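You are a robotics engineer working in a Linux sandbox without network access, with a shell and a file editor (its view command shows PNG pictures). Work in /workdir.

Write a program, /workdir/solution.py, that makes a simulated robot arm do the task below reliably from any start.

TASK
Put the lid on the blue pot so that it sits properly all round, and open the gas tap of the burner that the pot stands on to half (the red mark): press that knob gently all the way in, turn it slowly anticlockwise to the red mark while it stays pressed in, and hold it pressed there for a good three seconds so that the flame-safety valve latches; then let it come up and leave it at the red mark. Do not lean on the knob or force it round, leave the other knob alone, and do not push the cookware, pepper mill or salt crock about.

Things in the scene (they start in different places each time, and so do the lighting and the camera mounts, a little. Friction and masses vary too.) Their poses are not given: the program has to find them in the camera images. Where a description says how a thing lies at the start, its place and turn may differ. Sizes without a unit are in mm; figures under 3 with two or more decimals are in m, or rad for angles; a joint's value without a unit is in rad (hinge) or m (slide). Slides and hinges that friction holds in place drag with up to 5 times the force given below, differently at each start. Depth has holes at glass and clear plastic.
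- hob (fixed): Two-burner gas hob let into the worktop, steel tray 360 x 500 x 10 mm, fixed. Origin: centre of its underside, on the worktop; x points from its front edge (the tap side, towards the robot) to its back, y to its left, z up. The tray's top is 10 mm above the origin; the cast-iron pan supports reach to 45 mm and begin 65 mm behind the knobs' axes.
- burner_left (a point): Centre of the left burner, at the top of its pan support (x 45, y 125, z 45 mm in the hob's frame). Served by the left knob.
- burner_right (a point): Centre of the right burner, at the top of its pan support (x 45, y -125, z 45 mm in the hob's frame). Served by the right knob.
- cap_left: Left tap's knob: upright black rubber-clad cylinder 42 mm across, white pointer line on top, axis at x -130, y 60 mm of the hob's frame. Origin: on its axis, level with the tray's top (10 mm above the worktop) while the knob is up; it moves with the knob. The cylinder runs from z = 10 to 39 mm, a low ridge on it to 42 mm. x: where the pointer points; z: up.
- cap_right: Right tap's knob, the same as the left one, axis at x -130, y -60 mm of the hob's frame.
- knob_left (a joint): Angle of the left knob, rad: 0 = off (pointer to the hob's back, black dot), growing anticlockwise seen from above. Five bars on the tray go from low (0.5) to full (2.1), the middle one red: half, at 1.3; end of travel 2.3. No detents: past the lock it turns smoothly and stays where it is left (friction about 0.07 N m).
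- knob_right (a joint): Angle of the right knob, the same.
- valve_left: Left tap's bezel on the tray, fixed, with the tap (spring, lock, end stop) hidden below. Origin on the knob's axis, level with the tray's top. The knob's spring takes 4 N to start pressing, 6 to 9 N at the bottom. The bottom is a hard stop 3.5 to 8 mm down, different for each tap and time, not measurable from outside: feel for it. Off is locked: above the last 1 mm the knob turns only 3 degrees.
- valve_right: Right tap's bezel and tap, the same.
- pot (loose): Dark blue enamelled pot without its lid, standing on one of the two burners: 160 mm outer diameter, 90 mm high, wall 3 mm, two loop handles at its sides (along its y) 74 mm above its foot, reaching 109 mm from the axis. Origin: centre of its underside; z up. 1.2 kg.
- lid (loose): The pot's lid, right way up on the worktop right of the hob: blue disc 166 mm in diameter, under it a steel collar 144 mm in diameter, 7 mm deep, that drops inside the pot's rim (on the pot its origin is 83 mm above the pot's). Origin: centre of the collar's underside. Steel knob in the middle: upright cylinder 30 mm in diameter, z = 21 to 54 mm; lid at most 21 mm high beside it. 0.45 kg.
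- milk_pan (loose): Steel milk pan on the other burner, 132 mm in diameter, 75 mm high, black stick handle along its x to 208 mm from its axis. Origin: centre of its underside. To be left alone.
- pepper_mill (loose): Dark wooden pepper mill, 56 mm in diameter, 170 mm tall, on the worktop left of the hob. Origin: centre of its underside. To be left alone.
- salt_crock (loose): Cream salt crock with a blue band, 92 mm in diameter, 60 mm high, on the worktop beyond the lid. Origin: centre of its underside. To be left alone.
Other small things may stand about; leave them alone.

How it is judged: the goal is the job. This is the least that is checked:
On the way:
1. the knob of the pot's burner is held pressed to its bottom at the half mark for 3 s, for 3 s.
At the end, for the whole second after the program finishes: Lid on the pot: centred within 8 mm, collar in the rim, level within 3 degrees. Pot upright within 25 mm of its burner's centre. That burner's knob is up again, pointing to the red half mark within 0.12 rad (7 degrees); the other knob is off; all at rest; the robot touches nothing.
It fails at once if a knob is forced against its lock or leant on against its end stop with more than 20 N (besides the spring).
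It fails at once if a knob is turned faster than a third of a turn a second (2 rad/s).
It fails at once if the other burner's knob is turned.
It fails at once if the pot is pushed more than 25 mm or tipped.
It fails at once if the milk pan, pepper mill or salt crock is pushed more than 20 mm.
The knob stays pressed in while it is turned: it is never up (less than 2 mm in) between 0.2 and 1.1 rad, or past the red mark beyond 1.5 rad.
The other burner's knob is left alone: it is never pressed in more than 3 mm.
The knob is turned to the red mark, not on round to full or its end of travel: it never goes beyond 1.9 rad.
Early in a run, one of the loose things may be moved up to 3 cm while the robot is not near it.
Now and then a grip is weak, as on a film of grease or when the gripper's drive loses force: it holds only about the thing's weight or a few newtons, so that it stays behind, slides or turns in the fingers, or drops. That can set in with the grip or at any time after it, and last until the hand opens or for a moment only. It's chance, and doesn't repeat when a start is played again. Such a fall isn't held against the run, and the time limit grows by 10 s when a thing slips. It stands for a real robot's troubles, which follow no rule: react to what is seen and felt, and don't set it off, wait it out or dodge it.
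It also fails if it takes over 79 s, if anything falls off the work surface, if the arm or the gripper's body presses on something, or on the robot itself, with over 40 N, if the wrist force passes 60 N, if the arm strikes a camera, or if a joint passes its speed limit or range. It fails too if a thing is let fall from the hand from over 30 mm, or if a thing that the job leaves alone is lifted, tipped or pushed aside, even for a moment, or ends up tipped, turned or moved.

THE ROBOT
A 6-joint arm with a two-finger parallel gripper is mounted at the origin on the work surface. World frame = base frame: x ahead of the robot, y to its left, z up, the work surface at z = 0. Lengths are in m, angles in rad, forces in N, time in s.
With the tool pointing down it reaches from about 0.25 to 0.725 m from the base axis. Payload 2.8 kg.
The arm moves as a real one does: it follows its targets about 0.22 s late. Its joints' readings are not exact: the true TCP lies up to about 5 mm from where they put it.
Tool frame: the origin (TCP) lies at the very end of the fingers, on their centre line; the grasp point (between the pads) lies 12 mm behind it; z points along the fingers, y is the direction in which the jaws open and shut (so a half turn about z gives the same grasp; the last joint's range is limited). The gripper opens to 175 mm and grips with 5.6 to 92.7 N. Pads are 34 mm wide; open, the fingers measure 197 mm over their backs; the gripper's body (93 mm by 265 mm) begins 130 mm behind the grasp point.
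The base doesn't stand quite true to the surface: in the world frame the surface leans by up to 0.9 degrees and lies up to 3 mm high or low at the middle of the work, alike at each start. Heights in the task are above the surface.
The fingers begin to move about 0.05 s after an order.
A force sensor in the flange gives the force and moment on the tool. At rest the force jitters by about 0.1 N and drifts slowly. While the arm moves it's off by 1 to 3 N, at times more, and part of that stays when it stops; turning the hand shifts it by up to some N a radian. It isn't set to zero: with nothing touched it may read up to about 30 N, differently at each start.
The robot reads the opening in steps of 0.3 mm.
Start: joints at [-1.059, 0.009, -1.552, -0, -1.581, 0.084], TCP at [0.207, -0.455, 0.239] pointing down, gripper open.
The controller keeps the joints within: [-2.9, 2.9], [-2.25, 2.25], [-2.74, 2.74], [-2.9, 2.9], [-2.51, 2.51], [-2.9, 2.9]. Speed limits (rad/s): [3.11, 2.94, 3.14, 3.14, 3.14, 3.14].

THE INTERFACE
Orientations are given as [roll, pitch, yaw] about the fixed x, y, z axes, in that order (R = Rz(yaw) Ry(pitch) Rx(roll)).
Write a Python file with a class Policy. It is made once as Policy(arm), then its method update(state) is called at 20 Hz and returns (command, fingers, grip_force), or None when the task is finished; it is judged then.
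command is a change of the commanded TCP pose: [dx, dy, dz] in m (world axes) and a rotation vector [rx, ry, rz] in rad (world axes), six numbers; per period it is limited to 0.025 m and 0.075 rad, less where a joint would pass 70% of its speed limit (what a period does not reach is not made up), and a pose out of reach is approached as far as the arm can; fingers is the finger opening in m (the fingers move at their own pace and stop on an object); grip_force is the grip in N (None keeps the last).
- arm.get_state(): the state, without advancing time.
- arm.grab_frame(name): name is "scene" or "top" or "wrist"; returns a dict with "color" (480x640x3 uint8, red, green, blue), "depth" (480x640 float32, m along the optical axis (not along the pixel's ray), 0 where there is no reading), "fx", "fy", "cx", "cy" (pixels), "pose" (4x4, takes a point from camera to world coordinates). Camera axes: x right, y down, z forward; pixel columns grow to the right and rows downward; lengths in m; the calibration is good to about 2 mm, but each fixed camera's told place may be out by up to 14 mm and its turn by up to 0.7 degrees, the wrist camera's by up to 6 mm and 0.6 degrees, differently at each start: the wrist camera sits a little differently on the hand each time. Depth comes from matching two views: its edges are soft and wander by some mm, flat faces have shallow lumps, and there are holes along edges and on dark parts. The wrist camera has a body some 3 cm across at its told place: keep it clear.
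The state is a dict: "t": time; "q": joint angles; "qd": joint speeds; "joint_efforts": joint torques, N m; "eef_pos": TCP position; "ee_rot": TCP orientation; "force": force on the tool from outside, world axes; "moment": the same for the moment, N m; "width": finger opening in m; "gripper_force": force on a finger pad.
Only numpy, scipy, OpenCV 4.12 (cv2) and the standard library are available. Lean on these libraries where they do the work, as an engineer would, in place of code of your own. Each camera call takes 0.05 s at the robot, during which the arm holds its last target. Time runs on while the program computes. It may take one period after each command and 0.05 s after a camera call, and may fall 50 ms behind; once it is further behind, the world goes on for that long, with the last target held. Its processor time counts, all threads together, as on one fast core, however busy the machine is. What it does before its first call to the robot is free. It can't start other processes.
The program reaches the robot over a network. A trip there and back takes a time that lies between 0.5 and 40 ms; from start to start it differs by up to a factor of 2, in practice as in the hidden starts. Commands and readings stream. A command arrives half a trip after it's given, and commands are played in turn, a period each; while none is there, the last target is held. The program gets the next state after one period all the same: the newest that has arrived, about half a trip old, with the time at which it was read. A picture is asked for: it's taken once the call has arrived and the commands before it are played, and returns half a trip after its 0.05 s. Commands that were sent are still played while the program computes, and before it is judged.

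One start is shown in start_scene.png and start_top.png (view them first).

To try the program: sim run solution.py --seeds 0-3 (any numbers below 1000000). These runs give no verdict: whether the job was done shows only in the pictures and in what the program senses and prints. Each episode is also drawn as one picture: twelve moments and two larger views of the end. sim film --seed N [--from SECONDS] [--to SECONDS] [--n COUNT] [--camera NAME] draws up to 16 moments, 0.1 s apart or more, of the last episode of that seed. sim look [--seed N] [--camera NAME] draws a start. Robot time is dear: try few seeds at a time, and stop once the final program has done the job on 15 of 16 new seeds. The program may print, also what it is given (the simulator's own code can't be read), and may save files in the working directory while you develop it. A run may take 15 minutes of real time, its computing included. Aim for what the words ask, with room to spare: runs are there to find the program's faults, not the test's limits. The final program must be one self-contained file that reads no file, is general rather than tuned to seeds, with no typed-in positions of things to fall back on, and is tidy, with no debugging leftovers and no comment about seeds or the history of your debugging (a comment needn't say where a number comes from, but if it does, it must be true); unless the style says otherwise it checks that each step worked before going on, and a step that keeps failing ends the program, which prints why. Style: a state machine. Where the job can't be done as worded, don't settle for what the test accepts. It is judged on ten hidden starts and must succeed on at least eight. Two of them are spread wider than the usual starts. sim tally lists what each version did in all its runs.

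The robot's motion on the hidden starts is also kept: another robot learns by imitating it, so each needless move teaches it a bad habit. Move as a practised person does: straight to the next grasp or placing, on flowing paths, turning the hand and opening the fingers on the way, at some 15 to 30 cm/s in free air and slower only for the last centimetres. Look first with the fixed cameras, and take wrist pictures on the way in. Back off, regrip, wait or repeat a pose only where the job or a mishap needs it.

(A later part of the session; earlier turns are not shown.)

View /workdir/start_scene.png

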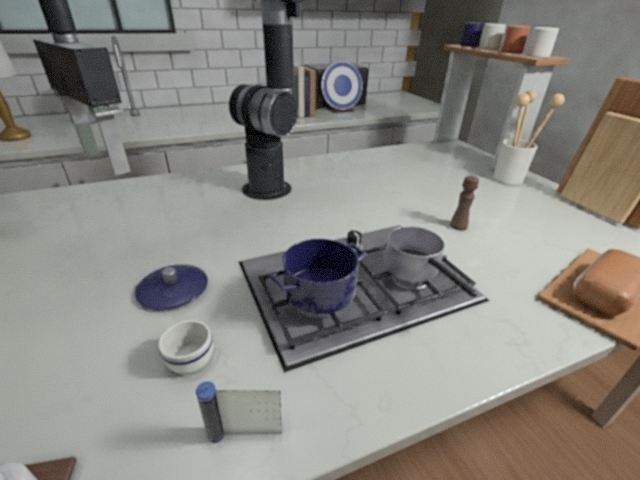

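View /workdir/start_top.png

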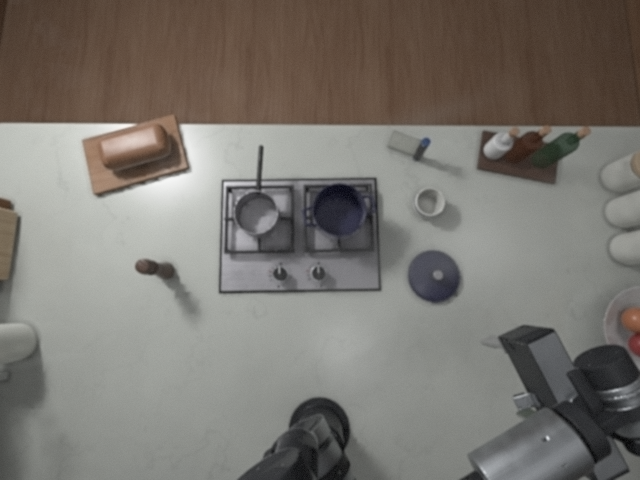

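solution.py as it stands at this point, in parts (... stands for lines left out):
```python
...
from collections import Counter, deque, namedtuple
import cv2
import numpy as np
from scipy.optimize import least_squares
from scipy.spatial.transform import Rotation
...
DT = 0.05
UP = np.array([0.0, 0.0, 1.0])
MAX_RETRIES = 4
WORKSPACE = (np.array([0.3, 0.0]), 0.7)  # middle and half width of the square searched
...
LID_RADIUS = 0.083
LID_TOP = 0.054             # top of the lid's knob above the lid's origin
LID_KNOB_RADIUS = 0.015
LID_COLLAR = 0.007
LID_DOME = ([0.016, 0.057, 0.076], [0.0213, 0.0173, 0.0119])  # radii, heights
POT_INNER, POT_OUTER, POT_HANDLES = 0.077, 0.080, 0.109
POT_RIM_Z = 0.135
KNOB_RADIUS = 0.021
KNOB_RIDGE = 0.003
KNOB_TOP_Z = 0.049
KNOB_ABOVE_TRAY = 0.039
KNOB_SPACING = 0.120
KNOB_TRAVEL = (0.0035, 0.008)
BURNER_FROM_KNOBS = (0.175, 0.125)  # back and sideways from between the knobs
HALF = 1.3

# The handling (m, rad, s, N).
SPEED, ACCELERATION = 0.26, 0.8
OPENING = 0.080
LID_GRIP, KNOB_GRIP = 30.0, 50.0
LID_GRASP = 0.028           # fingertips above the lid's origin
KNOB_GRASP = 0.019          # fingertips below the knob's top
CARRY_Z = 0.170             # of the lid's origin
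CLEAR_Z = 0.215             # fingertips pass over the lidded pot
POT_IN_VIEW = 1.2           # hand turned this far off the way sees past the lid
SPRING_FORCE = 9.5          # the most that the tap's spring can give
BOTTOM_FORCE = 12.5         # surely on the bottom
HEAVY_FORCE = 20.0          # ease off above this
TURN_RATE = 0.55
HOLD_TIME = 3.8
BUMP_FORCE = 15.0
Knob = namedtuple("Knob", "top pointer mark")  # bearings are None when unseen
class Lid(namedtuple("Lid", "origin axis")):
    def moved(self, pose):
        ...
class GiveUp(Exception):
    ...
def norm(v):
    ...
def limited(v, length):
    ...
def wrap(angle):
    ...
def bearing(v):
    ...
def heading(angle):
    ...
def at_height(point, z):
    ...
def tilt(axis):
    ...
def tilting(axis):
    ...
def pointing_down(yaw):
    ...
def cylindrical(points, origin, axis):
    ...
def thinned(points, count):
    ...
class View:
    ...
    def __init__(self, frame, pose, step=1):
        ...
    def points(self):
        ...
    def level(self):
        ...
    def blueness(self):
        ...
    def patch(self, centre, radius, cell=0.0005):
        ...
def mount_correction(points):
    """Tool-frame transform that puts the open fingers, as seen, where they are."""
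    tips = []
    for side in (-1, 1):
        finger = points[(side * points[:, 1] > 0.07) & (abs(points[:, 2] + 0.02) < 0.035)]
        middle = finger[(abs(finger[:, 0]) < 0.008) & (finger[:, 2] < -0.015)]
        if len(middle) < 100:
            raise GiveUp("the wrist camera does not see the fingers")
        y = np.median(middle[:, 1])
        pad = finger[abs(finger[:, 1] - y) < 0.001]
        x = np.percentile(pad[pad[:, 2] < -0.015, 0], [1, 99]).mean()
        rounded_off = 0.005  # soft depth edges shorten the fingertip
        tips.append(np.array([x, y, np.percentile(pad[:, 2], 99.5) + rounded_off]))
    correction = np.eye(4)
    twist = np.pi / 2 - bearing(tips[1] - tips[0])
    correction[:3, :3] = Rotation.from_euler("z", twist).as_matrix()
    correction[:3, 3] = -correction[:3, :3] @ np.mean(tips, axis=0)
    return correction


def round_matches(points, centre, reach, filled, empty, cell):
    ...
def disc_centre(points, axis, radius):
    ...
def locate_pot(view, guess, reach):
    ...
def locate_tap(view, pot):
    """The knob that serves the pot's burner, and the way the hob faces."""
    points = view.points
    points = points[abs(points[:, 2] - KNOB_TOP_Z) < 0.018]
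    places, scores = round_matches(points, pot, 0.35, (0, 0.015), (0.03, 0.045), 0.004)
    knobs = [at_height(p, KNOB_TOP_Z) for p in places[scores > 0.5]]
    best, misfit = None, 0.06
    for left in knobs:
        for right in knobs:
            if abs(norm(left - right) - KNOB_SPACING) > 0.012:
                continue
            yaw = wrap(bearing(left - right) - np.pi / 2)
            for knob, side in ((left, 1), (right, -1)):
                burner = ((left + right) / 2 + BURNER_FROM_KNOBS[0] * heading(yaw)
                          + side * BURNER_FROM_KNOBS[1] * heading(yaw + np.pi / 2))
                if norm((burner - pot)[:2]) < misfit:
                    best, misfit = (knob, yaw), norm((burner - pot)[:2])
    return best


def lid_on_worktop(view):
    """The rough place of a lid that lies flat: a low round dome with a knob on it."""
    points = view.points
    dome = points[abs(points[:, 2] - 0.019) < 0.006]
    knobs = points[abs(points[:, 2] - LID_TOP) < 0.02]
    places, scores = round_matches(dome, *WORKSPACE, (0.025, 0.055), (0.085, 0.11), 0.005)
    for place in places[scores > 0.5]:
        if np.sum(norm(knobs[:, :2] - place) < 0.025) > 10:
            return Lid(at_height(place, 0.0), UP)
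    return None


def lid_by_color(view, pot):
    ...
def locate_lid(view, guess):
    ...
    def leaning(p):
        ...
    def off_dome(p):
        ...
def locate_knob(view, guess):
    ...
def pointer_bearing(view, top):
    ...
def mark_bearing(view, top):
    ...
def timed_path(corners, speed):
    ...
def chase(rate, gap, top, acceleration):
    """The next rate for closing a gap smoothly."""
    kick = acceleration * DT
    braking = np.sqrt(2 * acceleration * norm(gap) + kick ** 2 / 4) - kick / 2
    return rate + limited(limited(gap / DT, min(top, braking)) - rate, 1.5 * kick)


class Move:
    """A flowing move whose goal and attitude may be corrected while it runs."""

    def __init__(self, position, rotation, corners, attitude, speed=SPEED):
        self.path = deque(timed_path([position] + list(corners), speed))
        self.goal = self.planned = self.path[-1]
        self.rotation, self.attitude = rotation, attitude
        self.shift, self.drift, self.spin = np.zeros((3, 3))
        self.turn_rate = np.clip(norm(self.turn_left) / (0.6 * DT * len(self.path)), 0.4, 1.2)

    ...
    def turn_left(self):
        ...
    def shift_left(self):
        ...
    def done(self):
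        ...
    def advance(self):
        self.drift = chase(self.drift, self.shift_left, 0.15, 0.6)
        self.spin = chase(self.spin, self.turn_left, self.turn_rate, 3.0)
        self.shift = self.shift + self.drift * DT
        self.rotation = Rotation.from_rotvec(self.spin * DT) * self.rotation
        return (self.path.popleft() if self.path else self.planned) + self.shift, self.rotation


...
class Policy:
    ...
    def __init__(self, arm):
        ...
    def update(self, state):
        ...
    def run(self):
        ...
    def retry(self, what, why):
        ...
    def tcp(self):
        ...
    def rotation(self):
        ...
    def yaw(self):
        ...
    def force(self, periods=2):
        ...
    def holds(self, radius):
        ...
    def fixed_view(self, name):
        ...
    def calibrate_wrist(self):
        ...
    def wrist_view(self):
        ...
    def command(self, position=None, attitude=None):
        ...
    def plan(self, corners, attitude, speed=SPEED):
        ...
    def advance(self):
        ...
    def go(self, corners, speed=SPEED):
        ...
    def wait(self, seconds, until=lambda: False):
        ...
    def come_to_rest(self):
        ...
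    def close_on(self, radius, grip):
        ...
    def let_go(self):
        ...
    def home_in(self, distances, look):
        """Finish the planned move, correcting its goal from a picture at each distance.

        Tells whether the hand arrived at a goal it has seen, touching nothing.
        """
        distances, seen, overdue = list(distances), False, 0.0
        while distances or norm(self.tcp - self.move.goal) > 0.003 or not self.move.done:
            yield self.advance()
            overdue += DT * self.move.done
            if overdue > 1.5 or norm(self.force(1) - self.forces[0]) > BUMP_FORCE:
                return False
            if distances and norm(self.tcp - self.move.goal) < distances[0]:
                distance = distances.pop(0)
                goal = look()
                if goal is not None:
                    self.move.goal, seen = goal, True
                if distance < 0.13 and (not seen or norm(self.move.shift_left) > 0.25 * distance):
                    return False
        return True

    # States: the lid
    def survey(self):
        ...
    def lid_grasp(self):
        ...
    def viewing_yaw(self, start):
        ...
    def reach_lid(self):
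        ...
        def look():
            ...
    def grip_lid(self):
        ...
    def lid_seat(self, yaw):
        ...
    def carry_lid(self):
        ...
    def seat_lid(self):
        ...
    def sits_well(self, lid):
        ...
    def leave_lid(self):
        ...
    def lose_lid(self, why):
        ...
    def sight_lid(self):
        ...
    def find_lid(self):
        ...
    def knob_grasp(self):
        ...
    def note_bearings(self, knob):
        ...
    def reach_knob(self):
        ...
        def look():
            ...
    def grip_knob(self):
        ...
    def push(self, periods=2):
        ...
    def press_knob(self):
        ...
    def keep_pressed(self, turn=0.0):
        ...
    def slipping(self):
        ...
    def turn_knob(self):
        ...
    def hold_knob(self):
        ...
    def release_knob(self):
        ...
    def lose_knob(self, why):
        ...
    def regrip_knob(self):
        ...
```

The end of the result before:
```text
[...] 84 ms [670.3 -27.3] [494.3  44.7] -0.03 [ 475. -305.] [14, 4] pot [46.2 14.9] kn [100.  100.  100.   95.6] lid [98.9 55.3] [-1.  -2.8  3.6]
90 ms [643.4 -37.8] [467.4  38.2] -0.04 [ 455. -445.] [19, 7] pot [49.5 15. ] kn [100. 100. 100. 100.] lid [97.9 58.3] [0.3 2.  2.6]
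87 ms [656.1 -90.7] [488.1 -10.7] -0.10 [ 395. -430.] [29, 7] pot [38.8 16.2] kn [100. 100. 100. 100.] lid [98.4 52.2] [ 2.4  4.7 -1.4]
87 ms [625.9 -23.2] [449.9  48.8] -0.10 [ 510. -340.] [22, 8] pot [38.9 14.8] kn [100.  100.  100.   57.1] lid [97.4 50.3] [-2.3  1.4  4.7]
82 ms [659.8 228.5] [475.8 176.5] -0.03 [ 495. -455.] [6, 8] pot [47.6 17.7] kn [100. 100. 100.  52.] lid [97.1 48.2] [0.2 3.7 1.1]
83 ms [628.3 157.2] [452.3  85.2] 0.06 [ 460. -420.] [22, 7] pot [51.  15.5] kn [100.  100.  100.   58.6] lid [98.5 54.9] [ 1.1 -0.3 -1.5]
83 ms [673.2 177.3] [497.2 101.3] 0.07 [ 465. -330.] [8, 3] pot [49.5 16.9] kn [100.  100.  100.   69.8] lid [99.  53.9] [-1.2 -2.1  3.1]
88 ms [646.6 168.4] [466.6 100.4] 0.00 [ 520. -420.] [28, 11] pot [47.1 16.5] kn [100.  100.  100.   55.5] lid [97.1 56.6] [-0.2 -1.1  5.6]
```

```bash
cd /workdir; python3 - <<'E'
s=open('solution.py').read()
s=s.replace('''        x = np.percentile(pad[pad[:, 2] < -0.015, 0], [1, 99]).mean()
        rounded_off = 0.005  # soft depth edges shorten the fingertip
        tips.append(np.array([x, y, np.percentile(pad[:, 2], 99.5) + rounded_off]))
''','''        x = np.percentile(pad[pad[:, 2] < -0.015, 0], [1, 99]).mean()
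        tips.append(np.array([x, y, np.percentile(pad[:, 2], 99.5)]) + PAD_EDGE_LOSS)
''')
s=s.replace("# The handling (m","# Soft depth edges hide a little of a finger pad's far side and of its tip.\nPAD_EDGE_LOSS = np.array([-0.0005, 0.0, 0.007])\n\n# The handling (m")
s=s.replace("for place in places[scores > 0.5]:\n        if np.sum","for place in places[scores > 0.7]:\n        if np.sum")
s=s.replace("    knobs = [at_height(p, KNOB_TOP_Z) for p in places[scores > 0.5]]\n","    knobs = [at_height(points[norm(points[:, :2] - p) < 0.03].mean(axis=0), KNOB_TOP_Z)\n             for p in places[scores > 0.65]]\n")
s=s.replace("LID_GRASP = 0.028","LID_GRASP = 0.027")
open('solution.py','w').write(s)
E
cat > t4.py <<'E'
import pickle,glob,time
from solution import *
np.set_printoptions(precision=1,suppress=True,linewidth=220)
class Arm:
    def grab_frame(s,n): return s.fr[n]
a=Arm(); rng=np.random.default_rng(0)
for r in ('966','72','881','2185','437','285'):
    log=pickle.load(open(f'd/r_{r}.pkl','rb'))[0]; fs=[pickle.load(open(p,'rb')) for p in sorted(glob.glob(f'd/r_{r}_f*.pkl'))]
    P=Policy(a); P.state=log[0]; a.fr={'top':fs[1],'wrist':fs[0]}
    try: next(P.survey())
    except StopIteration: print(r,'yaw %.3f'%P.pointer)
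    for f in fs[2:7]:
        a.fr={'wrist':f}; P.state=f['st']; v,T=P.wrist_view()
        g={'reach_lid':P.lid,'carry_lid':Lid(np.array([0,0,.028]),-UP).moved(T),'leave_lid':Lid(P.pot-.007*UP,UP)}[f['tag']]
        t=time.process_time(); l=locate_lid(v,g); t=time.process_time()-t
        ok=0
        for i in range(20):
            ax=UP+np.r_[rng.uniform(-.12,.12,2),0]; m=locate_lid(v,Lid(l.origin+rng.uniform(-1,1,3)*[.05,.05,.01],ax/norm(ax)))
            ok+= m is not None and norm(m.origin-l.origin)<.001
        c=lid_by_color(v,P.pot)
        print('  ',f['tag'],'%.0fms'%(t*1e3),l.origin*1e3,np.degrees(l.axis[:2]),ok,c and ((c.origin-l.origin)*1e3,np.degrees(c.axis[:2])))
E
python3 t4.py
```

```text
966 yaw -0.106
   reach_lid 15ms [ 471.5 -395.7    3.4] [-0.8 -0.6] 20 (array([ 1.9, -6.7, -0.5]), array([-0.5, -1. ]))
   reach_lid 10ms [ 471.8 -395.3    2.9] [-0.4 -0.7] 20 (array([ 3.3, -7. , -0.4]), array([-0.4, -1.2]))
   carry_lid 18ms [ 559.2 -239.3  169.4] [ 0.4 -0.5] 20 (array([ 25.2, -13.6,  -0.7]), array([ 2.1, -1.9]))
   carry_lid 12ms [ 590.2 -179.2  171.1] [ 0.5 -0.5] 20 (array([ 26.3, -13.3,  -1.6]), array([-1.3,  3.5]))
   leave_lid 15ms [641.8 -81.9 132.9] [-0.3 -0.8] 20 (array([ 7.9, -5.6, -0.3]), array([ 0. , -1.2]))
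72 yaw -0.079
   reach_lid 10ms [ 573.9 -338.5    3. ] [-0.3 -0.1] 19 (array([ 3.4, -5.4, -0.5]), array([ 0.2, -0.3]))
   reach_lid 10ms [ 574.4 -337.7    3.3] [-0.3 -0.1] 20 (array([ 3.8, -7.8, -0.4]), array([ 0. , -0.7]))
   carry_lid 13ms [ 593.7 -263.7  166.1] [-0.2  0.1] 20 (array([25.3, -7.3, -0.3]), array([ 1.1, -0.5]))
   carry_lid 11ms [ 602.4 -198.4  169.4] [ 0.2 -0.1] 20 (array([25.3, -3.6, -0.6]), array([ 1.2, -0.1]))
   leave_lid 14ms [622.5 -82.5 132.8] [-0.3 -0.1] 20 (array([ 7.8, -4.1, -0.1]), array([ 0.1, -0.4]))
881 yaw 0.036
   reach_lid 14ms [ 439.7 -467.2    1.8] [-0.6 -0.5] 20 (array([ 1.6, -6.8, -0.5]), array([-0.3, -1. ]))
   reach_lid 13ms [ 440.1 -466.9    1.9] [-0.3 -0.5] 20 (array([ 3. , -6.5, -0.4]), array([-0.1, -0.9]))
   carry_lid 11ms [ 543.  -263.5  170.3] [ 0.4 -0.6] 20 (array([ 25.1, -11.6,  -0.7]), array([ 1.7, -1.5]))
   carry_lid 11ms [ 579.3 -188.5  172.6] [ 0.1 -0.6] 20 (array([ 25.7, -11.9,  -1. ]), array([-0.1,  1.3]))
   leave_lid 15ms [628.7 -85.  132.4] [-0.3 -0.6] 20 (array([ 6.1, -6.7, -0.3]), array([ 0.1, -1.2]))
2185 yaw -0.084
   reach_lid 14ms [ 490.4 -325.6    2.6] [-0.5 -0.5] 20 (array([ 1.8, -7.3, -0.3]), array([-0.1, -1. ]))
   reach_lid 10ms [ 491.1 -325.     2.5] [-0.2 -0.4] 20 (array([ 3.3, -6.9, -0.4]), array([-0. , -0.9]))
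   carry_lid 16ms [ 550.5 -228.5  169.6] [ 0.1 -0.4] 20 (array([ 25.5, -12.3,  -0.5]), array([ 2. , -1.4]))
   carry_lid 11ms [ 597.5 -160.9  172.4] [ 0.1 -0.4] 20 (array([ 26.5, -10.6,  -1.2]), array([0. , 2.5]))
   leave_lid 9ms [659.6 -65.3 132.5] [-0.1 -0.4] 20 (array([ 6.6, -4.8, -0.3]), array([ 0.1, -0.9]))
437 yaw -0.050
   reach_lid 10ms [ 484.7 -435.     2.6] [-0.5 -0.1] 20 (array([-2. , -9.4, -0.6]), array([-0.4, -0.6]))
   reach_lid 9ms [ 485.6 -434.6    2.4] [-0.2 -0.1] 20 (array([ 2.4, -6.2, -0.2]), array([-0.2, -0.7]))
   carry_lid 9ms [613.5  30.2 171.2] [-0.  -0.2] 20 (array([25.1, -3.4, -0.3]), array([ 1.3, -0.3]))
   carry_lid 9ms [632.1  98.2 173.1] [-0.1 -0.2] 20 (array([25. , -1.6, -0.9]), array([-0.9,  1.8]))
   leave_lid 9ms [662.9 208.2 133.8] [-0.3 -0.4] 19 (array([ 3.1, -5.5, -0. ]), array([-0.1, -0.5]))
285 yaw 0.096
   reach_lid 18ms [ 488.6 -478.9    2.3] [-0.5 -0.3] 20 (array([-2.8, -2.3, -0.2]), array([-0.9, -0.2]))
   reach_lid 9ms [ 489.7 -478.3    2.4] [-0.1 -0.4] 20 (array([ 2.3, -3.9, -0.3]), array([-0.1, -0.6]))
   carry_lid 10ms [ 586.9 -187.3  171. ] [ 0.4 -0.3] 20 (array([24.6, -2.8, -0.9]), array([ 0.8, -0.3]))
   carry_lid 9ms [ 611.1 -127.6  173.5] [-0.1 -0.2] 20 (array([26.4, -2.8, -0.8]), array([ 1.1, -0.2]))
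   leave_lid 9ms [658.1 -26.3 133. ] [-0.2 -0.3] 20 (array([ 7.4, -1. , -0.4]), array([ 0.2, -0.5]))
```

```bash
cd /workdir; rm d/r_* d/ex_*; cat solution.py tail.py > dev.py; sim run dev.py --seeds 6-13 | grep -v drawn
```

```text
seed 6: ran (22.06 s)
  peaks (forces smoothed over 0.04 s; joint_speed as a share of its limit): {'wrist_N': 16.15, 'joint_speed': 0.28}
  printed:
     | pot [646.3 168.6 124.7] corr [ 0.4 -1.1  3.7]
    0.00 reach_lid | lid [ 521.4 -408.9    3.4] tilt[-0.5 -0.4] | lid [ 522.  -408.6    3.2] tilt[-0.2 -0.5]
    2.45 grip_lid
    2.75 carry_lid | pot [653.4 174.8 140.6]; lid [606.1 -15.6 164.9] tilt[ 0.5 -0.1] | pot [652.6 174.3 141.1]; lid [626.4  64.  170.9] tilt[ 0.5 -0.1]
    6.06 seat_lid dz -0.9 held [-0.4 -0.4 32.7]
    7.66 leave_lid | lid [652.8 173.9 134.2] tilt[-0.  -0.5]
    8.26 reach_knob | knob [474.  113.7  54.5] p -0.016 m 1.306 | knob [474.2 113.   54.3] p -0.022 m 1.304 | knob [474.  112.7  54.1] p -0.041 m 1.296
    9.86 grip_knob
    10.36 press_knob F [ 3.5  6.5 14.6]
    12.36 turn_knob | knob [474.6 113.4  48.1] p 1.290 m 1.279 F [13.2 14.5 15.8]
    15.21 hold_knob F [15.4 15.7 16. ]
    Done: the lid is on and the tap is at the red mark.
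    19.06 release_knob | knob [474.5 113.   54.3] p 1.300 m 1.275
    20.71 end d/r_988
seed 7: ran (21.07 s, 0.05 s of it while the program computed)
  peaks (forces smoothed over 0.04 s; joint_speed as a share of its limit): {'wrist_N': 15.86, 'joint_speed': 0.27}
  printed:
     | pot [642.2 -38.5 122.3] corr [0.7 2.1 0.7]
    0.00 reach_lid | lid [ 455.2 -440.2    1.3] tilt[-0.2 -0.4] | lid [ 457.  -439.4    1.7] tilt[ 0.1 -0.4]
    2.26 grip_lid
    2.56 carry_lid | pot [647.8 -34.1 138.1]; lid [ 563.4 -208.   168.6] tilt[ 0.5 -0.1] | pot [646.6 -34.1 138.4]; lid [ 600.  -135.1  171.7] tilt[0.4 0. ]
    5.31 seat_lid dz 0.3 held [-0.2 -0.4 27.7]
    6.76 leave_lid | lid [646.  -35.  132.4] tilt[ 0.  -0.4]
    7.41 reach_knob | knob [473.2  41.4  53.2] p -0.063 m 1.260 | knob [474.   41.3  53.1] p -0.065 m 1.272 | knob [474.1  41.2  53.2] p -0.063 m 1.265
    8.96 grip_knob
    9.46 press_knob F [ 2.5  6.5 14.8]
    11.36 turn_knob | knob [474.5  41.4  47.5] p 1.246 m 1.294 F [14.3 15.2 16. ]
    14.21 hold_knob F [14.9 15.2 15.6]
    Done: the lid is on and the tap is at the red mark.
    18.07 release_knob | knob [474.6  40.6  53. ] p 1.263 m 1.266
    19.72 end d/r_522
seed 8: ran (21.31 s)
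  peaks (forces smoothed over 0.04 s; joint_speed as a share of its limit): {'wrist_N': 16.44, 'joint_speed': 0.28}
  printed:
     | pot [632.1 215.8 123.5] corr [ 1.2  2.1 -0.6]
    0.00 reach_lid | lid [ 370.2 -455.7    1.5] tilt[-0.1 -0.1] | lid [ 386.3 -452.8    1.9] tilt[-0.1 -0.1]
    1.90 grip_lid
    2.20 carry_lid | pot [631.8 228.2 139.8]; lid [570.7  48.5 169.1] tilt[0.1 0.1] | pot [630.7 228.2 140.1]; lid [593.7 115.8 170.9] tilt[0.1 0.2]
    5.96 seat_lid dz 0.3 held [-0.2 -0.1 27.8]
    7.46 leave_lid | lid [630.8 227.1 134.1] tilt[-0.2 -0.1]
    8.06 reach_knob | knob [457.8 153.3  54.2] p 0.053 m None | knob [458.4 153.9  54.3] p 0.063 m 1.370 | knob [458.  153.8  54.4] p 0.049 m 1.360
    9.71 grip_knob
    10.21 press_knob F [ 3.5  5.8 14.6]
    11.71 turn_knob | knob [458.9 153.6  50. ] p 1.339 m 1.358 F [12.7 14.7 16.7]
    14.51 hold_knob F [14.4 14.8 15.2]
    Done: the lid is on and the tap is at the red mark.
    18.36 release_knob | knob [458.6 153.7  54.3] p 1.355 m 1.330
    19.96 end d/r_33
seed 9: ran (22.42 s)
  peaks (forces smoothed over 0.04 s; joint_speed as a share of its limit): {'wrist_N': 16.65, 'joint_speed': 0.29}
  printed:
     | pot [672.5 178.6 123.4] corr [-0.8 -2.1  0.7]
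    0.00 reach_lid | lid [ 458.4 -336.3    3.6] tilt[-0.6  0.1] | lid [ 477.4 -327.5    3.7] tilt[-0.5 -0.1]
    2.36 grip_lid
    2.66 carry_lid | pot [659.1 175.4 141.2]; lid [608.4  12.9 167.6] tilt[-0.3 -0. ] | pot [658.3 174.5 141.3]; lid [625.9  65.5 167.8] tilt[-0.3 -0. ]
    5.76 seat_lid dz -0.9 held [-1.2 -0.4 28.5]
    7.36 leave_lid | lid [658.9 173.5 134.7] tilt[-0.7 -0.3]
    7.96 reach_knob | knob [487.8  98.6  54.5] p 0.054 m 1.391 | knob [486.8  98.4  54.4] p 0.045 m 1.364 | knob [486.5  98.6  54.4] p 0.043 m 1.359
    9.52 grip_knob
    10.02 press_knob F [ 2.2  6.8 15.1]
    12.62 turn_knob | knob [486.4  98.5  46.6] p 1.349 m 1.357 F [15.  15.9 16.8]
    15.47 hold_knob F [15.7 16.  16.4]
    Done: the lid is on and the tap is at the red mark.
    19.32 release_knob | knob [486.7  98.7  54.6] p 1.359 m 1.348
    21.07 end d/r_977
seed 10: ran (20.57 s)
  peaks (forces smoothed over 0.04 s; joint_speed as a share of its limit): {'wrist_N': 17.15, 'joint_speed': 0.27}
  printed:
     | pot [656.8 -90.9 123.3] corr [ 2.9  4.8 -3. ]
    0.00 reach_lid | lid [ 400.  -426.4    2.3] tilt[-0.7 -0.5] | lid [ 400.3 -425.7    1.9] tilt[-0.5 -0.4]
    2.01 grip_lid
    2.31 carry_lid | pot [661.1 -86.7 139.2]; lid [ 542.  -240.8  167.7] tilt[-0.1 -0.6] | pot [660.  -86.5 139.4]; lid [ 592.5 -176.3  171.5] tilt[-0.1 -0.5]
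    4.96 seat_lid dz -0.9 held [-0.  -1.1 28.3]
    6.56 leave_lid | lid [659.6 -87.7 132.4] tilt[-0.4 -0.7]
    7.16 reach_knob | knob [491.4 -11.3  53.1] p -0.084 m 1.254 | knob [490.5 -11.3  53.1] p -0.073 m 1.235 | knob [490.5 -11.8  52.9] p -0.081 m 1.243
    8.72 grip_knob
    9.27 press_knob F [ 3.5  6.2 15.4]
    10.92 turn_knob | knob [490.5 -11.5  48.1] p 1.215 m 1.278 F [15.4 16.3 16.9]
    13.77 hold_knob F [15.7 16.1 16.5]
    Done: the lid is on and the tap is at the red mark.
    17.62 release_knob | knob [490.1 -11.8  53.2] p 1.246 m 1.240
    19.22 end d/r_620
seed 11: ran (21.97 s)
  peaks (forces smoothed over 0.04 s; joint_speed as a share of its limit): {'wrist_N': 18.03, 'joint_speed': 0.28}
  printed:
     | pot [621.4 183.1 123.5] corr [ 4.1 -1.6 -2.6]
    0.00 reach_lid | lid [ 434.3 -449.3    1.6] tilt[0.1 0.1] | lid [ 436.  -448.7    2.1] tilt[0.1 0. ]
    2.11 grip_lid
    2.41 carry_lid | pot [636.7 184.2 139.1]; lid [571.   12.3 169.1] tilt[-0.   0.3] | pot [636.  183.6 139.2]; lid [593.7  77.5 171.3] tilt[0.1 0.3]
    5.96 seat_lid dz 0.6 held [-0.5  0.3 28.1]
    7.36 leave_lid | lid [635.9 182.1 133.6] tilt[-0.  0.]
    7.96 reach_knob | knob [457.6 133.4  54.4] p -0.091 m None | knob [457.6 133.   54.1] p -0.097 m 1.199 | knob [458. 134.  54.] p -0.101 m 1.210
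    9.61 grip_knob
    10.06 press_knob F [ 4.3  6.  14.7]
    12.26 turn_knob | knob [458.5 134.3  47.7] p 1.177 m 1.197 F [14.2 15.2 16.3]
    15.06 hold_knob F [14.6 14.9 15.2]
    Done: the lid is on and the tap is at the red mark.
    18.92 release_knob | knob [459.4 133.5  54. ] p 1.206 m 1.198
    20.62 end d/r_1461
seed 12: ran (21.26 s)
  peaks (forces smoothed over 0.04 s; joint_speed as a share of its limit): {'wrist_N': 17.17, 'joint_speed': 0.33}
  printed:
     | pot [625.  -23.7 120.5] corr [-2.   1.4  2.6]
    0.00 reach_lid | lid [ 513.3 -343.4    4.1] tilt[-0.5 -0.7] | lid [ 513.7 -342.8    3.8] tilt[-0.3 -0.7]
    2.45 grip_lid
    2.75 carry_lid | pot [628.3 -27.4 140.4]; lid [ 568.1 -189.9  166.4] tilt[ 0.1 -0.6] | pot [627.6 -27.5 140.4]; lid [ 585.2 -138.5  168.8] tilt[ 0.2 -0.6]
    5.06 seat_lid dz -0.8 held [-0.3 -0.5 28.2]
    6.66 leave_lid | lid [627.7 -27.3 133.5] tilt[-0.3 -0.5]
    7.26 reach_knob | knob [456.2  47.6  54.2] p -0.065 m 1.270 | knob [455.4  46.9  54.2] p -0.070 m 1.253 | knob [455.   46.5  54.2] p -0.067 m 1.248
    8.91 grip_knob
    9.36 press_knob F [ 1.6  6.3 14.9]
    11.56 turn_knob | knob [455.   46.6  47.6] p 1.232 m 1.299 F [15.1 16.1 17.6]
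    14.36 hold_knob F [16.1 16.6 16.8]
    Done: the lid is on and the tap is at the red mark.
    18.21 release_knob | knob [454.7  46.6  54.2] p 1.248 m 1.252
    19.91 end d/r_746
seed 13: ran (20.37 s)
  peaks (forces smoothed over 0.04 s; joint_speed as a share of its limit): {'wrist_N': 17.8, 'joint_speed': 0.26}
  printed:
     | pot [669.1 -28.4 124.6] corr [-0.6 -2.7  1.7]
    0.00 reach_lid | lid [ 463.2 -342.2    3. ] tilt[-0.4  0.2] | lid [ 463.8 -340.7    3.1] tilt[-0.3  0.3]
    2.46 grip_lid
    2.76 carry_lid | pot [661.7 -34.5 139.6]; lid [ 571.3 -176.6  168. ] tilt[-0.3  0.2] | pot [661.1 -34.7 139.7]; lid [ 600.3 -130.4  168.8] tilt[-0.1  0.1]
    5.21 seat_lid dz -0.3 held [-0.8 -0.1 28.1]
    6.76 leave_lid | lid [661.2 -35.8 133.4] tilt[-0.5  0. ]
    7.36 reach_knob | knob [486.7  35.6  54. ] p -0.061 m 1.264 | knob [486.3  36.6  54. ] p -0.053 m 1.255 | knob [486.6  36.6  53.8] p -0.048 m 1.266
    8.91 grip_knob
    9.41 press_knob F [ 1.   5.9 14.3]
    10.71 turn_knob | knob [486.7  37.3  50.1] p 1.251 m 1.277 F [14.5 15.5 17.2]
    13.56 hold_knob F [15.9 16.2 16.6]
    Done: the lid is on and the tap is at the red mark.
    17.42 release_knob | knob [487.8  36.7  54. ] p 1.263 m 1.267
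    19.02 end d/r_455
8 run
```

```bash
cd /workdir; python3 - <<'E'
s=open('solution.py').read()
s=s.replace('''        return (self.path.popleft() if self.path else self.planned) + self.shift, self.rotation
''','''        lining_up = norm(self.shift_left) > 0.012 or norm(self.turn_left) > 0.15
        if self.path and not (lining_up and norm(self.planned - self.place) < 0.055):
            self.place = self.path.popleft()
        return self.place + self.shift, self.rotation
''')
s=s.replace("        self.goal = self.planned = self.path[-1]\n","        self.place = position\n        self.goal = self.planned = self.path[-1]\n")
s=s.replace('''    """A flowing move whose goal and attitude may be corrected while it runs."""''','''    """A flowing move whose goal and attitude may be corrected while it runs.

    The last few centimetres wait for any large correction.
    """''')
s=s.replace('''                if goal is not None:
                    self.move.goal, seen = goal, True
                if distance < 0.13 and (not seen or norm(self.move.shift_left) > 0.25 * distance):
                    return False
''','''                if goal is not None:
                    if not distances and distance > 0.05 and norm(goal - self.move.goal) > 0.005:
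                        distances.append(0.05)  # the thing may still have been moving
                    self.move.goal, seen = goal, True
                if distance < 0.13 and not seen:
                    return False
''')
open('solution.py','w').write(s)
E
cat > inj.py <<'E'

_Q=Policy
class Policy(_Q):
    fault=None; ft=None
    def update(s,st):
        r=super().update(st)
        if r is None: return r
        if s.fault is None: s.fault=FAULTS[int(abs(st['force'][0])*100)]
        for f in s.fault:
            if len(f)==3 and s.tag==f[0] and st['t']-s.t0>=f[1]: f.append(st['t']); s.line+=' INJECT'
            if len(f)==4 and st['t']-f[3]<f[2] and r[1]==0.0:
                return r[0],(0.034 if 'lid' in f[0] else 0.045),r[2]
        return r
E
(cat solution.py tail.py inj.py; echo "FAULTS={988:[['carry_lid',2.0,.3],['turn_knob',1.2,.3]],522:[['carry_lid',0,.6],['hold_knob',1.5,.3]],620:[['carry_lid',2.0,.3],['press_knob',0.5,3]],746:[['carry_lid',1.3,.3]]}") > devi.py; rm -f d/r_*; sim run devi.py --seeds 6,7,10,12
```

```text
seed 6: ran (34.43 s)
  peaks (forces smoothed over 0.04 s; joint_speed as a share of its limit): {'wrist_N': 22.05, 'joint_speed': 0.42}
  printed:
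     | pot [646.3 168.6 124.7] corr [ 0.4 -1.1  3.7]
    0.00 reach_lid | lid [ 521.4 -408.9    3.4] tilt[-0.5 -0.4] | lid [ 522.  -408.6    3.2] tilt[-0.2 -0.5]
    2.45 grip_lid
    5.3 s: the lid slipped from the fingers
    2.75 carry_lid INJECT | pot [653.4 174.8 140.6]; lid None
    5.46 find_lid | lid None | lid None
    6.36 reach_lid | lid None | lid [500.5 -96.9  50.9] tilt[-22.   19.6] | lid [500.8 -97.1  51. ] tilt[-22.   19.6]
    8.62 grip_lid
    8.92 carry_lid | pot [653.1 174.9 140.9]; lid [566.2  18.1 168.5] tilt[-9.4  4.6] | pot [652.6 174.4 141.2]; lid [597.8  76.  169.6] tilt[-4.3  1.6]
    10.97 seat_lid dz -0.9 held [ 3.3  0.  27.9]
    12.72 leave_lid | lid [652.2 173.8 134.2] tilt[-0.1 -0.6]
    13.32 reach_knob | knob [473.9 114.1  54.7] p -0.039 m 1.300 | knob [474.1 113.1  54.3] p -0.032 m 1.298 | knob [474.2 113.2  54.2] p -0.037 m 1.299
    14.97 grip_knob
    15.47 press_knob F [ 3.9  6.3 14.4]
    19.0 s: the knob slipped while being turned
    17.52 turn_knob INJECT F [ 0.1 15.4 16.4]
    19.02 regrip_knob | knob [474.3 113.   49.8] p 0.510 m 1.318
    20.17 reach_knob | knob [474.4 113.   49.9] p 0.510 m 1.320 | knob [474.2 112.8  49.8] p 0.513 m 1.317 | knob [474.2 113.   49.8] p 0.510 m 1.321
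    21.18 grip_knob
    22.7 s: the knob does not go in
    21.68 press_knob F [ 0.9  9.7 20.8]
    22.73 regrip_knob | knob [474.2 112.8  49.9] p 0.504 m 1.323
    23.82 reach_knob | knob [474.4 112.6  49.8] p 0.506 m 1.331 | knob [474.2 112.9  49.9] p 0.506 m 1.322 | knob [474.  112.8  49.9] p 0.503 m 1.319
    24.68 grip_knob
    26.2 s: the knob does not go in
    25.12 press_knob F [ 0.9  7.4 20.5]
    26.18 regrip_knob | knob [474.3 113.1  49.8] p 0.508 m 1.327
    27.27 reach_knob | knob [474.2 112.9  49.9] p 0.510 m 1.322 | knob [474.3 113.1  49.9] p 0.507 m 1.327 | knob [474.1 113.3  49.8] p 0.506 m 1.318
    28.18 grip_knob
    29.7 s: the knob does not go in
    28.68 press_knob F [ 0.3  7.6 20.7]
    29.73 regrip_knob | knob [474.3 113.   49.8] p 0.506 m 1.325
    30.82 reach_knob | knob [474.2 113.   49.9] p 0.506 m 1.322 | knob [474.1 113.   49.9] p 0.506 m 1.320 | knob [474.3 113.   49.8] p 0.510 m 1.327
    31.73 grip_knob
    33.1 s: the knob does not go in
    Stopped: the knob keeps failing; the knob does not go in.
    32.13 press_knob F [ 1.3  7.5 20.5]
    33.13 end d/r_988
seed 7: ran (30.92 s)
  peaks (forces smoothed over 0.04 s; joint_speed as a share of its limit): {'wrist_N': 16.95, 'joint_speed': 0.26}
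  printed:
     | pot [642.2 -38.5 122.3] corr [0.7 2.1 0.7]
    0.00 reach_lid | lid [ 455.4 -440.4    1.3] tilt[-0.2 -0.5] | lid [ 457.  -439.5    1.7] tilt[ 0.1 -0.3]
    2.21 grip_lid
    3.3 s: the lid slipped from the fingers
    2.51 carry_lid INJECT
    3.51 find_lid | lid [ 442.6 -446.5    1.9] tilt[0.4 0.1] | lid [ 442.4 -446.9    1.9] tilt[ 0.4 -0.1]
    4.31 reach_lid | lid [ 442.2 -446.5    1.9] tilt[ 0.3 -0.1] | lid [ 442.9 -447.7    1.8] tilt[ 0.3 -0.2]
    6.01 grip_lid
    6.31 carry_lid | pot [647.5 -34.2 138.2]; lid [ 559.9 -207.6  168.7] tilt[ 0.3 -0. ] | pot [646.6 -34.  138.3]; lid [ 598.1 -135.5  171.6] tilt[0.3 0. ]
    9.11 seat_lid dz 0.3 held [ 0.5 -0.3 27.9]
    10.56 leave_lid | lid [646.1 -34.9 132.3] tilt[ 0.1 -0.3]
    11.16 reach_knob | knob [473.5  41.5  53.1] p -0.057 m 1.268 | knob [473.9  41.6  53.1] p -0.053 m 1.268 | knob [473.9  41.2  53.2] p -0.064 m 1.261
    12.77 grip_knob
    13.27 press_knob F [ 2.8  6.2 14.8]
    15.22 turn_knob | knob [474.5  41.4  47.5] p 1.245 m 1.296 F [14.1 15.7 17.3]
    19.8 s: the knob slipped while being held
    18.07 hold_knob INJECT F [-0.5 14.9 15.1]
    19.82 regrip_knob | knob [474.2  40.5  53.2] p 1.267 m 1.254
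    20.97 reach_knob | knob [474.3  40.5  53.2] p 1.266 m 1.254 | knob [474.4  40.5  53.3] p 1.262 m 1.256 | knob [474.5  40.6  53.2] p 1.268 m 1.261
    21.88 grip_knob
    22.27 press_knob | knob [474.6  41.6  47.6] p 1.242 m 1.296 F [ 4.6  6.5 14.8]
    24.07 hold_knob F [14.8 15.6 16. ]
    Done: the lid is on and the tap is at the red mark.
    27.93 release_knob | knob [474.4  40.7  53.2] p 1.267 m 1.260
    29.57 end d/r_522
seed 10: ran (31.63 s)
  peaks (forces smoothed over 0.04 s; joint_speed as a share of its limit): {'wrist_N': 16.23, 'joint_speed': 0.29}
  printed:
     | pot [656.8 -90.9 123.3] corr [ 2.9  4.8 -3. ]
    0.00 reach_lid | lid [ 400.  -426.4    2.3] tilt[-0.7 -0.5] | lid [ 400.3 -425.7    1.9] tilt[-0.5 -0.4]
    2.01 grip_lid
    4.8 s: the lid slipped from the fingers
    2.31 carry_lid | pot [661.1 -86.7 139.2]; lid [ 542.  -240.8  167.7] tilt[-0.1 -0.6] INJECT | pot [659.9 -86.6 139.6]; lid None
    5.01 find_lid | lid [ 570.8 -303.9    1.8] tilt[-0.3 -0.4] | lid [ 570.9 -304.3    1.7] tilt[-0.3 -0.5]
    5.81 reach_lid | lid [ 573.1 -306.     2.9] tilt[-0.2 -0.4] | lid [ 573.1 -307.2    3.1] tilt[-0.2 -0.5]
    8.12 grip_lid
    8.42 carry_lid | pot [661.2 -86.2 139.2]; lid [ 593.6 -255.9  157.6] tilt[-0.1 -0.5] | pot [660.3 -86.4 139.3]; lid [ 618.6 -194.7  168.3] tilt[-0.1 -0.4]
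    10.32 seat_lid dz -0.9 held [ 0.1 -0.8 28.1]
    11.97 leave_lid | lid [660.1 -87.  132.4] tilt[-0.2 -0.5]
    12.57 reach_knob | knob [491.  -11.1  53. ] p -0.070 m None | knob [490.4 -11.6  53.1] p -0.075 m 1.234 | knob [490.4 -11.9  53.1] p -0.074 m 1.240
    14.12 grip_knob
    17.8 s: the fingers slide down the knob
    14.68 press_knob INJECT F [-0.3  0.1  5.5]
    17.82 regrip_knob | knob [490.3 -11.9  53. ] p -0.071 m 1.237
    18.98 reach_knob | knob [490.2 -11.7  53.1] p -0.084 m 1.231 | knob [490.5 -11.8  53. ] p -0.076 m 1.241 | knob [490.  -11.8  53. ] p -0.080 m 1.232
    19.88 grip_knob
    20.32 press_knob F [ 3.5  6.1 14.7]
    21.98 turn_knob | knob [490.4 -11.9  48.1] p 1.213 m 1.280 F [14.5 15.4 16.5]
    24.82 hold_knob F [14.3 14.7 15. ]
    Done: the lid is on and the tap is at the red mark.
    28.68 release_knob | knob [490. -12.  53.] p 1.231 m 1.240
    30.28 end d/r_620
seed 12: ran (25.92 s)
  peaks (forces smoothed over 0.04 s; joint_speed as a share of its limit): {'wrist_N': 17.23, 'joint_speed': 0.54}
  printed:
     | pot [625.  -23.7 120.5] corr [-2.   1.4  2.6]
    0.00 reach_lid | lid [ 513.3 -343.4    4.1] tilt[-0.5 -0.7] | lid [ 513.7 -342.8    3.8] tilt[-0.3 -0.7]
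    2.45 grip_lid
    4.6 s: the lid slipped from the fingers
    2.75 carry_lid INJECT | pot [628.3 -27.6 140.4]; lid None | pot [627.7 -27.3 140.3]; lid None
    4.76 find_lid | lid [ 564.4 -211.7   19. ] tilt[ -0.5 -12.2] | lid [ 564.  -212.1   19. ] tilt[ -0.4 -12.2]
    5.56 reach_lid | lid None | lid [ 564.9 -215.2   19.2] tilt[ -0.6 -11.8]
    7.56 grip_lid
    7.86 carry_lid | pot [628.4 -28.  139.8]; lid [ 575.5 -188.2  145.1] tilt[-2.3 -5.5] | pot [627.5 -28.  140.6]; lid [ 594.6 -132.2  165.1] tilt[-1.9 -2.9]
    9.61 seat_lid dz -0.7 held [-0.7 -0.  28.2]
    11.26 leave_lid | lid [627.6 -27.8 133.5] tilt[-0.3 -0.6]
    11.86 reach_knob | knob [456.2  47.6  54.3] p -0.069 m 1.271 | knob [455.6  47.   54.4] p -0.063 m 1.257 | knob [455.3  46.4  54.1] p -0.066 m 1.258
    13.52 grip_knob
    13.97 press_knob F [ 1.6  6.4 15.1]
    16.17 turn_knob | knob [454.9  46.5  47.6] p 1.245 m 1.297 F [15.5 16.2 17.4]
    19.02 hold_knob F [15.9 16.3 16.6]
    Done: the lid is on and the tap is at the red mark.
    22.87 release_knob | knob [454.4  46.6  54.2] p 1.255 m 1.242
    24.57 end d/r_746
seed 6 drawn, picture: /workdir/pics/film_48_6.png
seed 7 drawn, picture: /workdir/pics/film_48_7.png
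seed 10 drawn, picture: /workdir/pics/film_48_10.png
seed 12 drawn, picture: /workdir/pics/film_48_12.png
4 run
```

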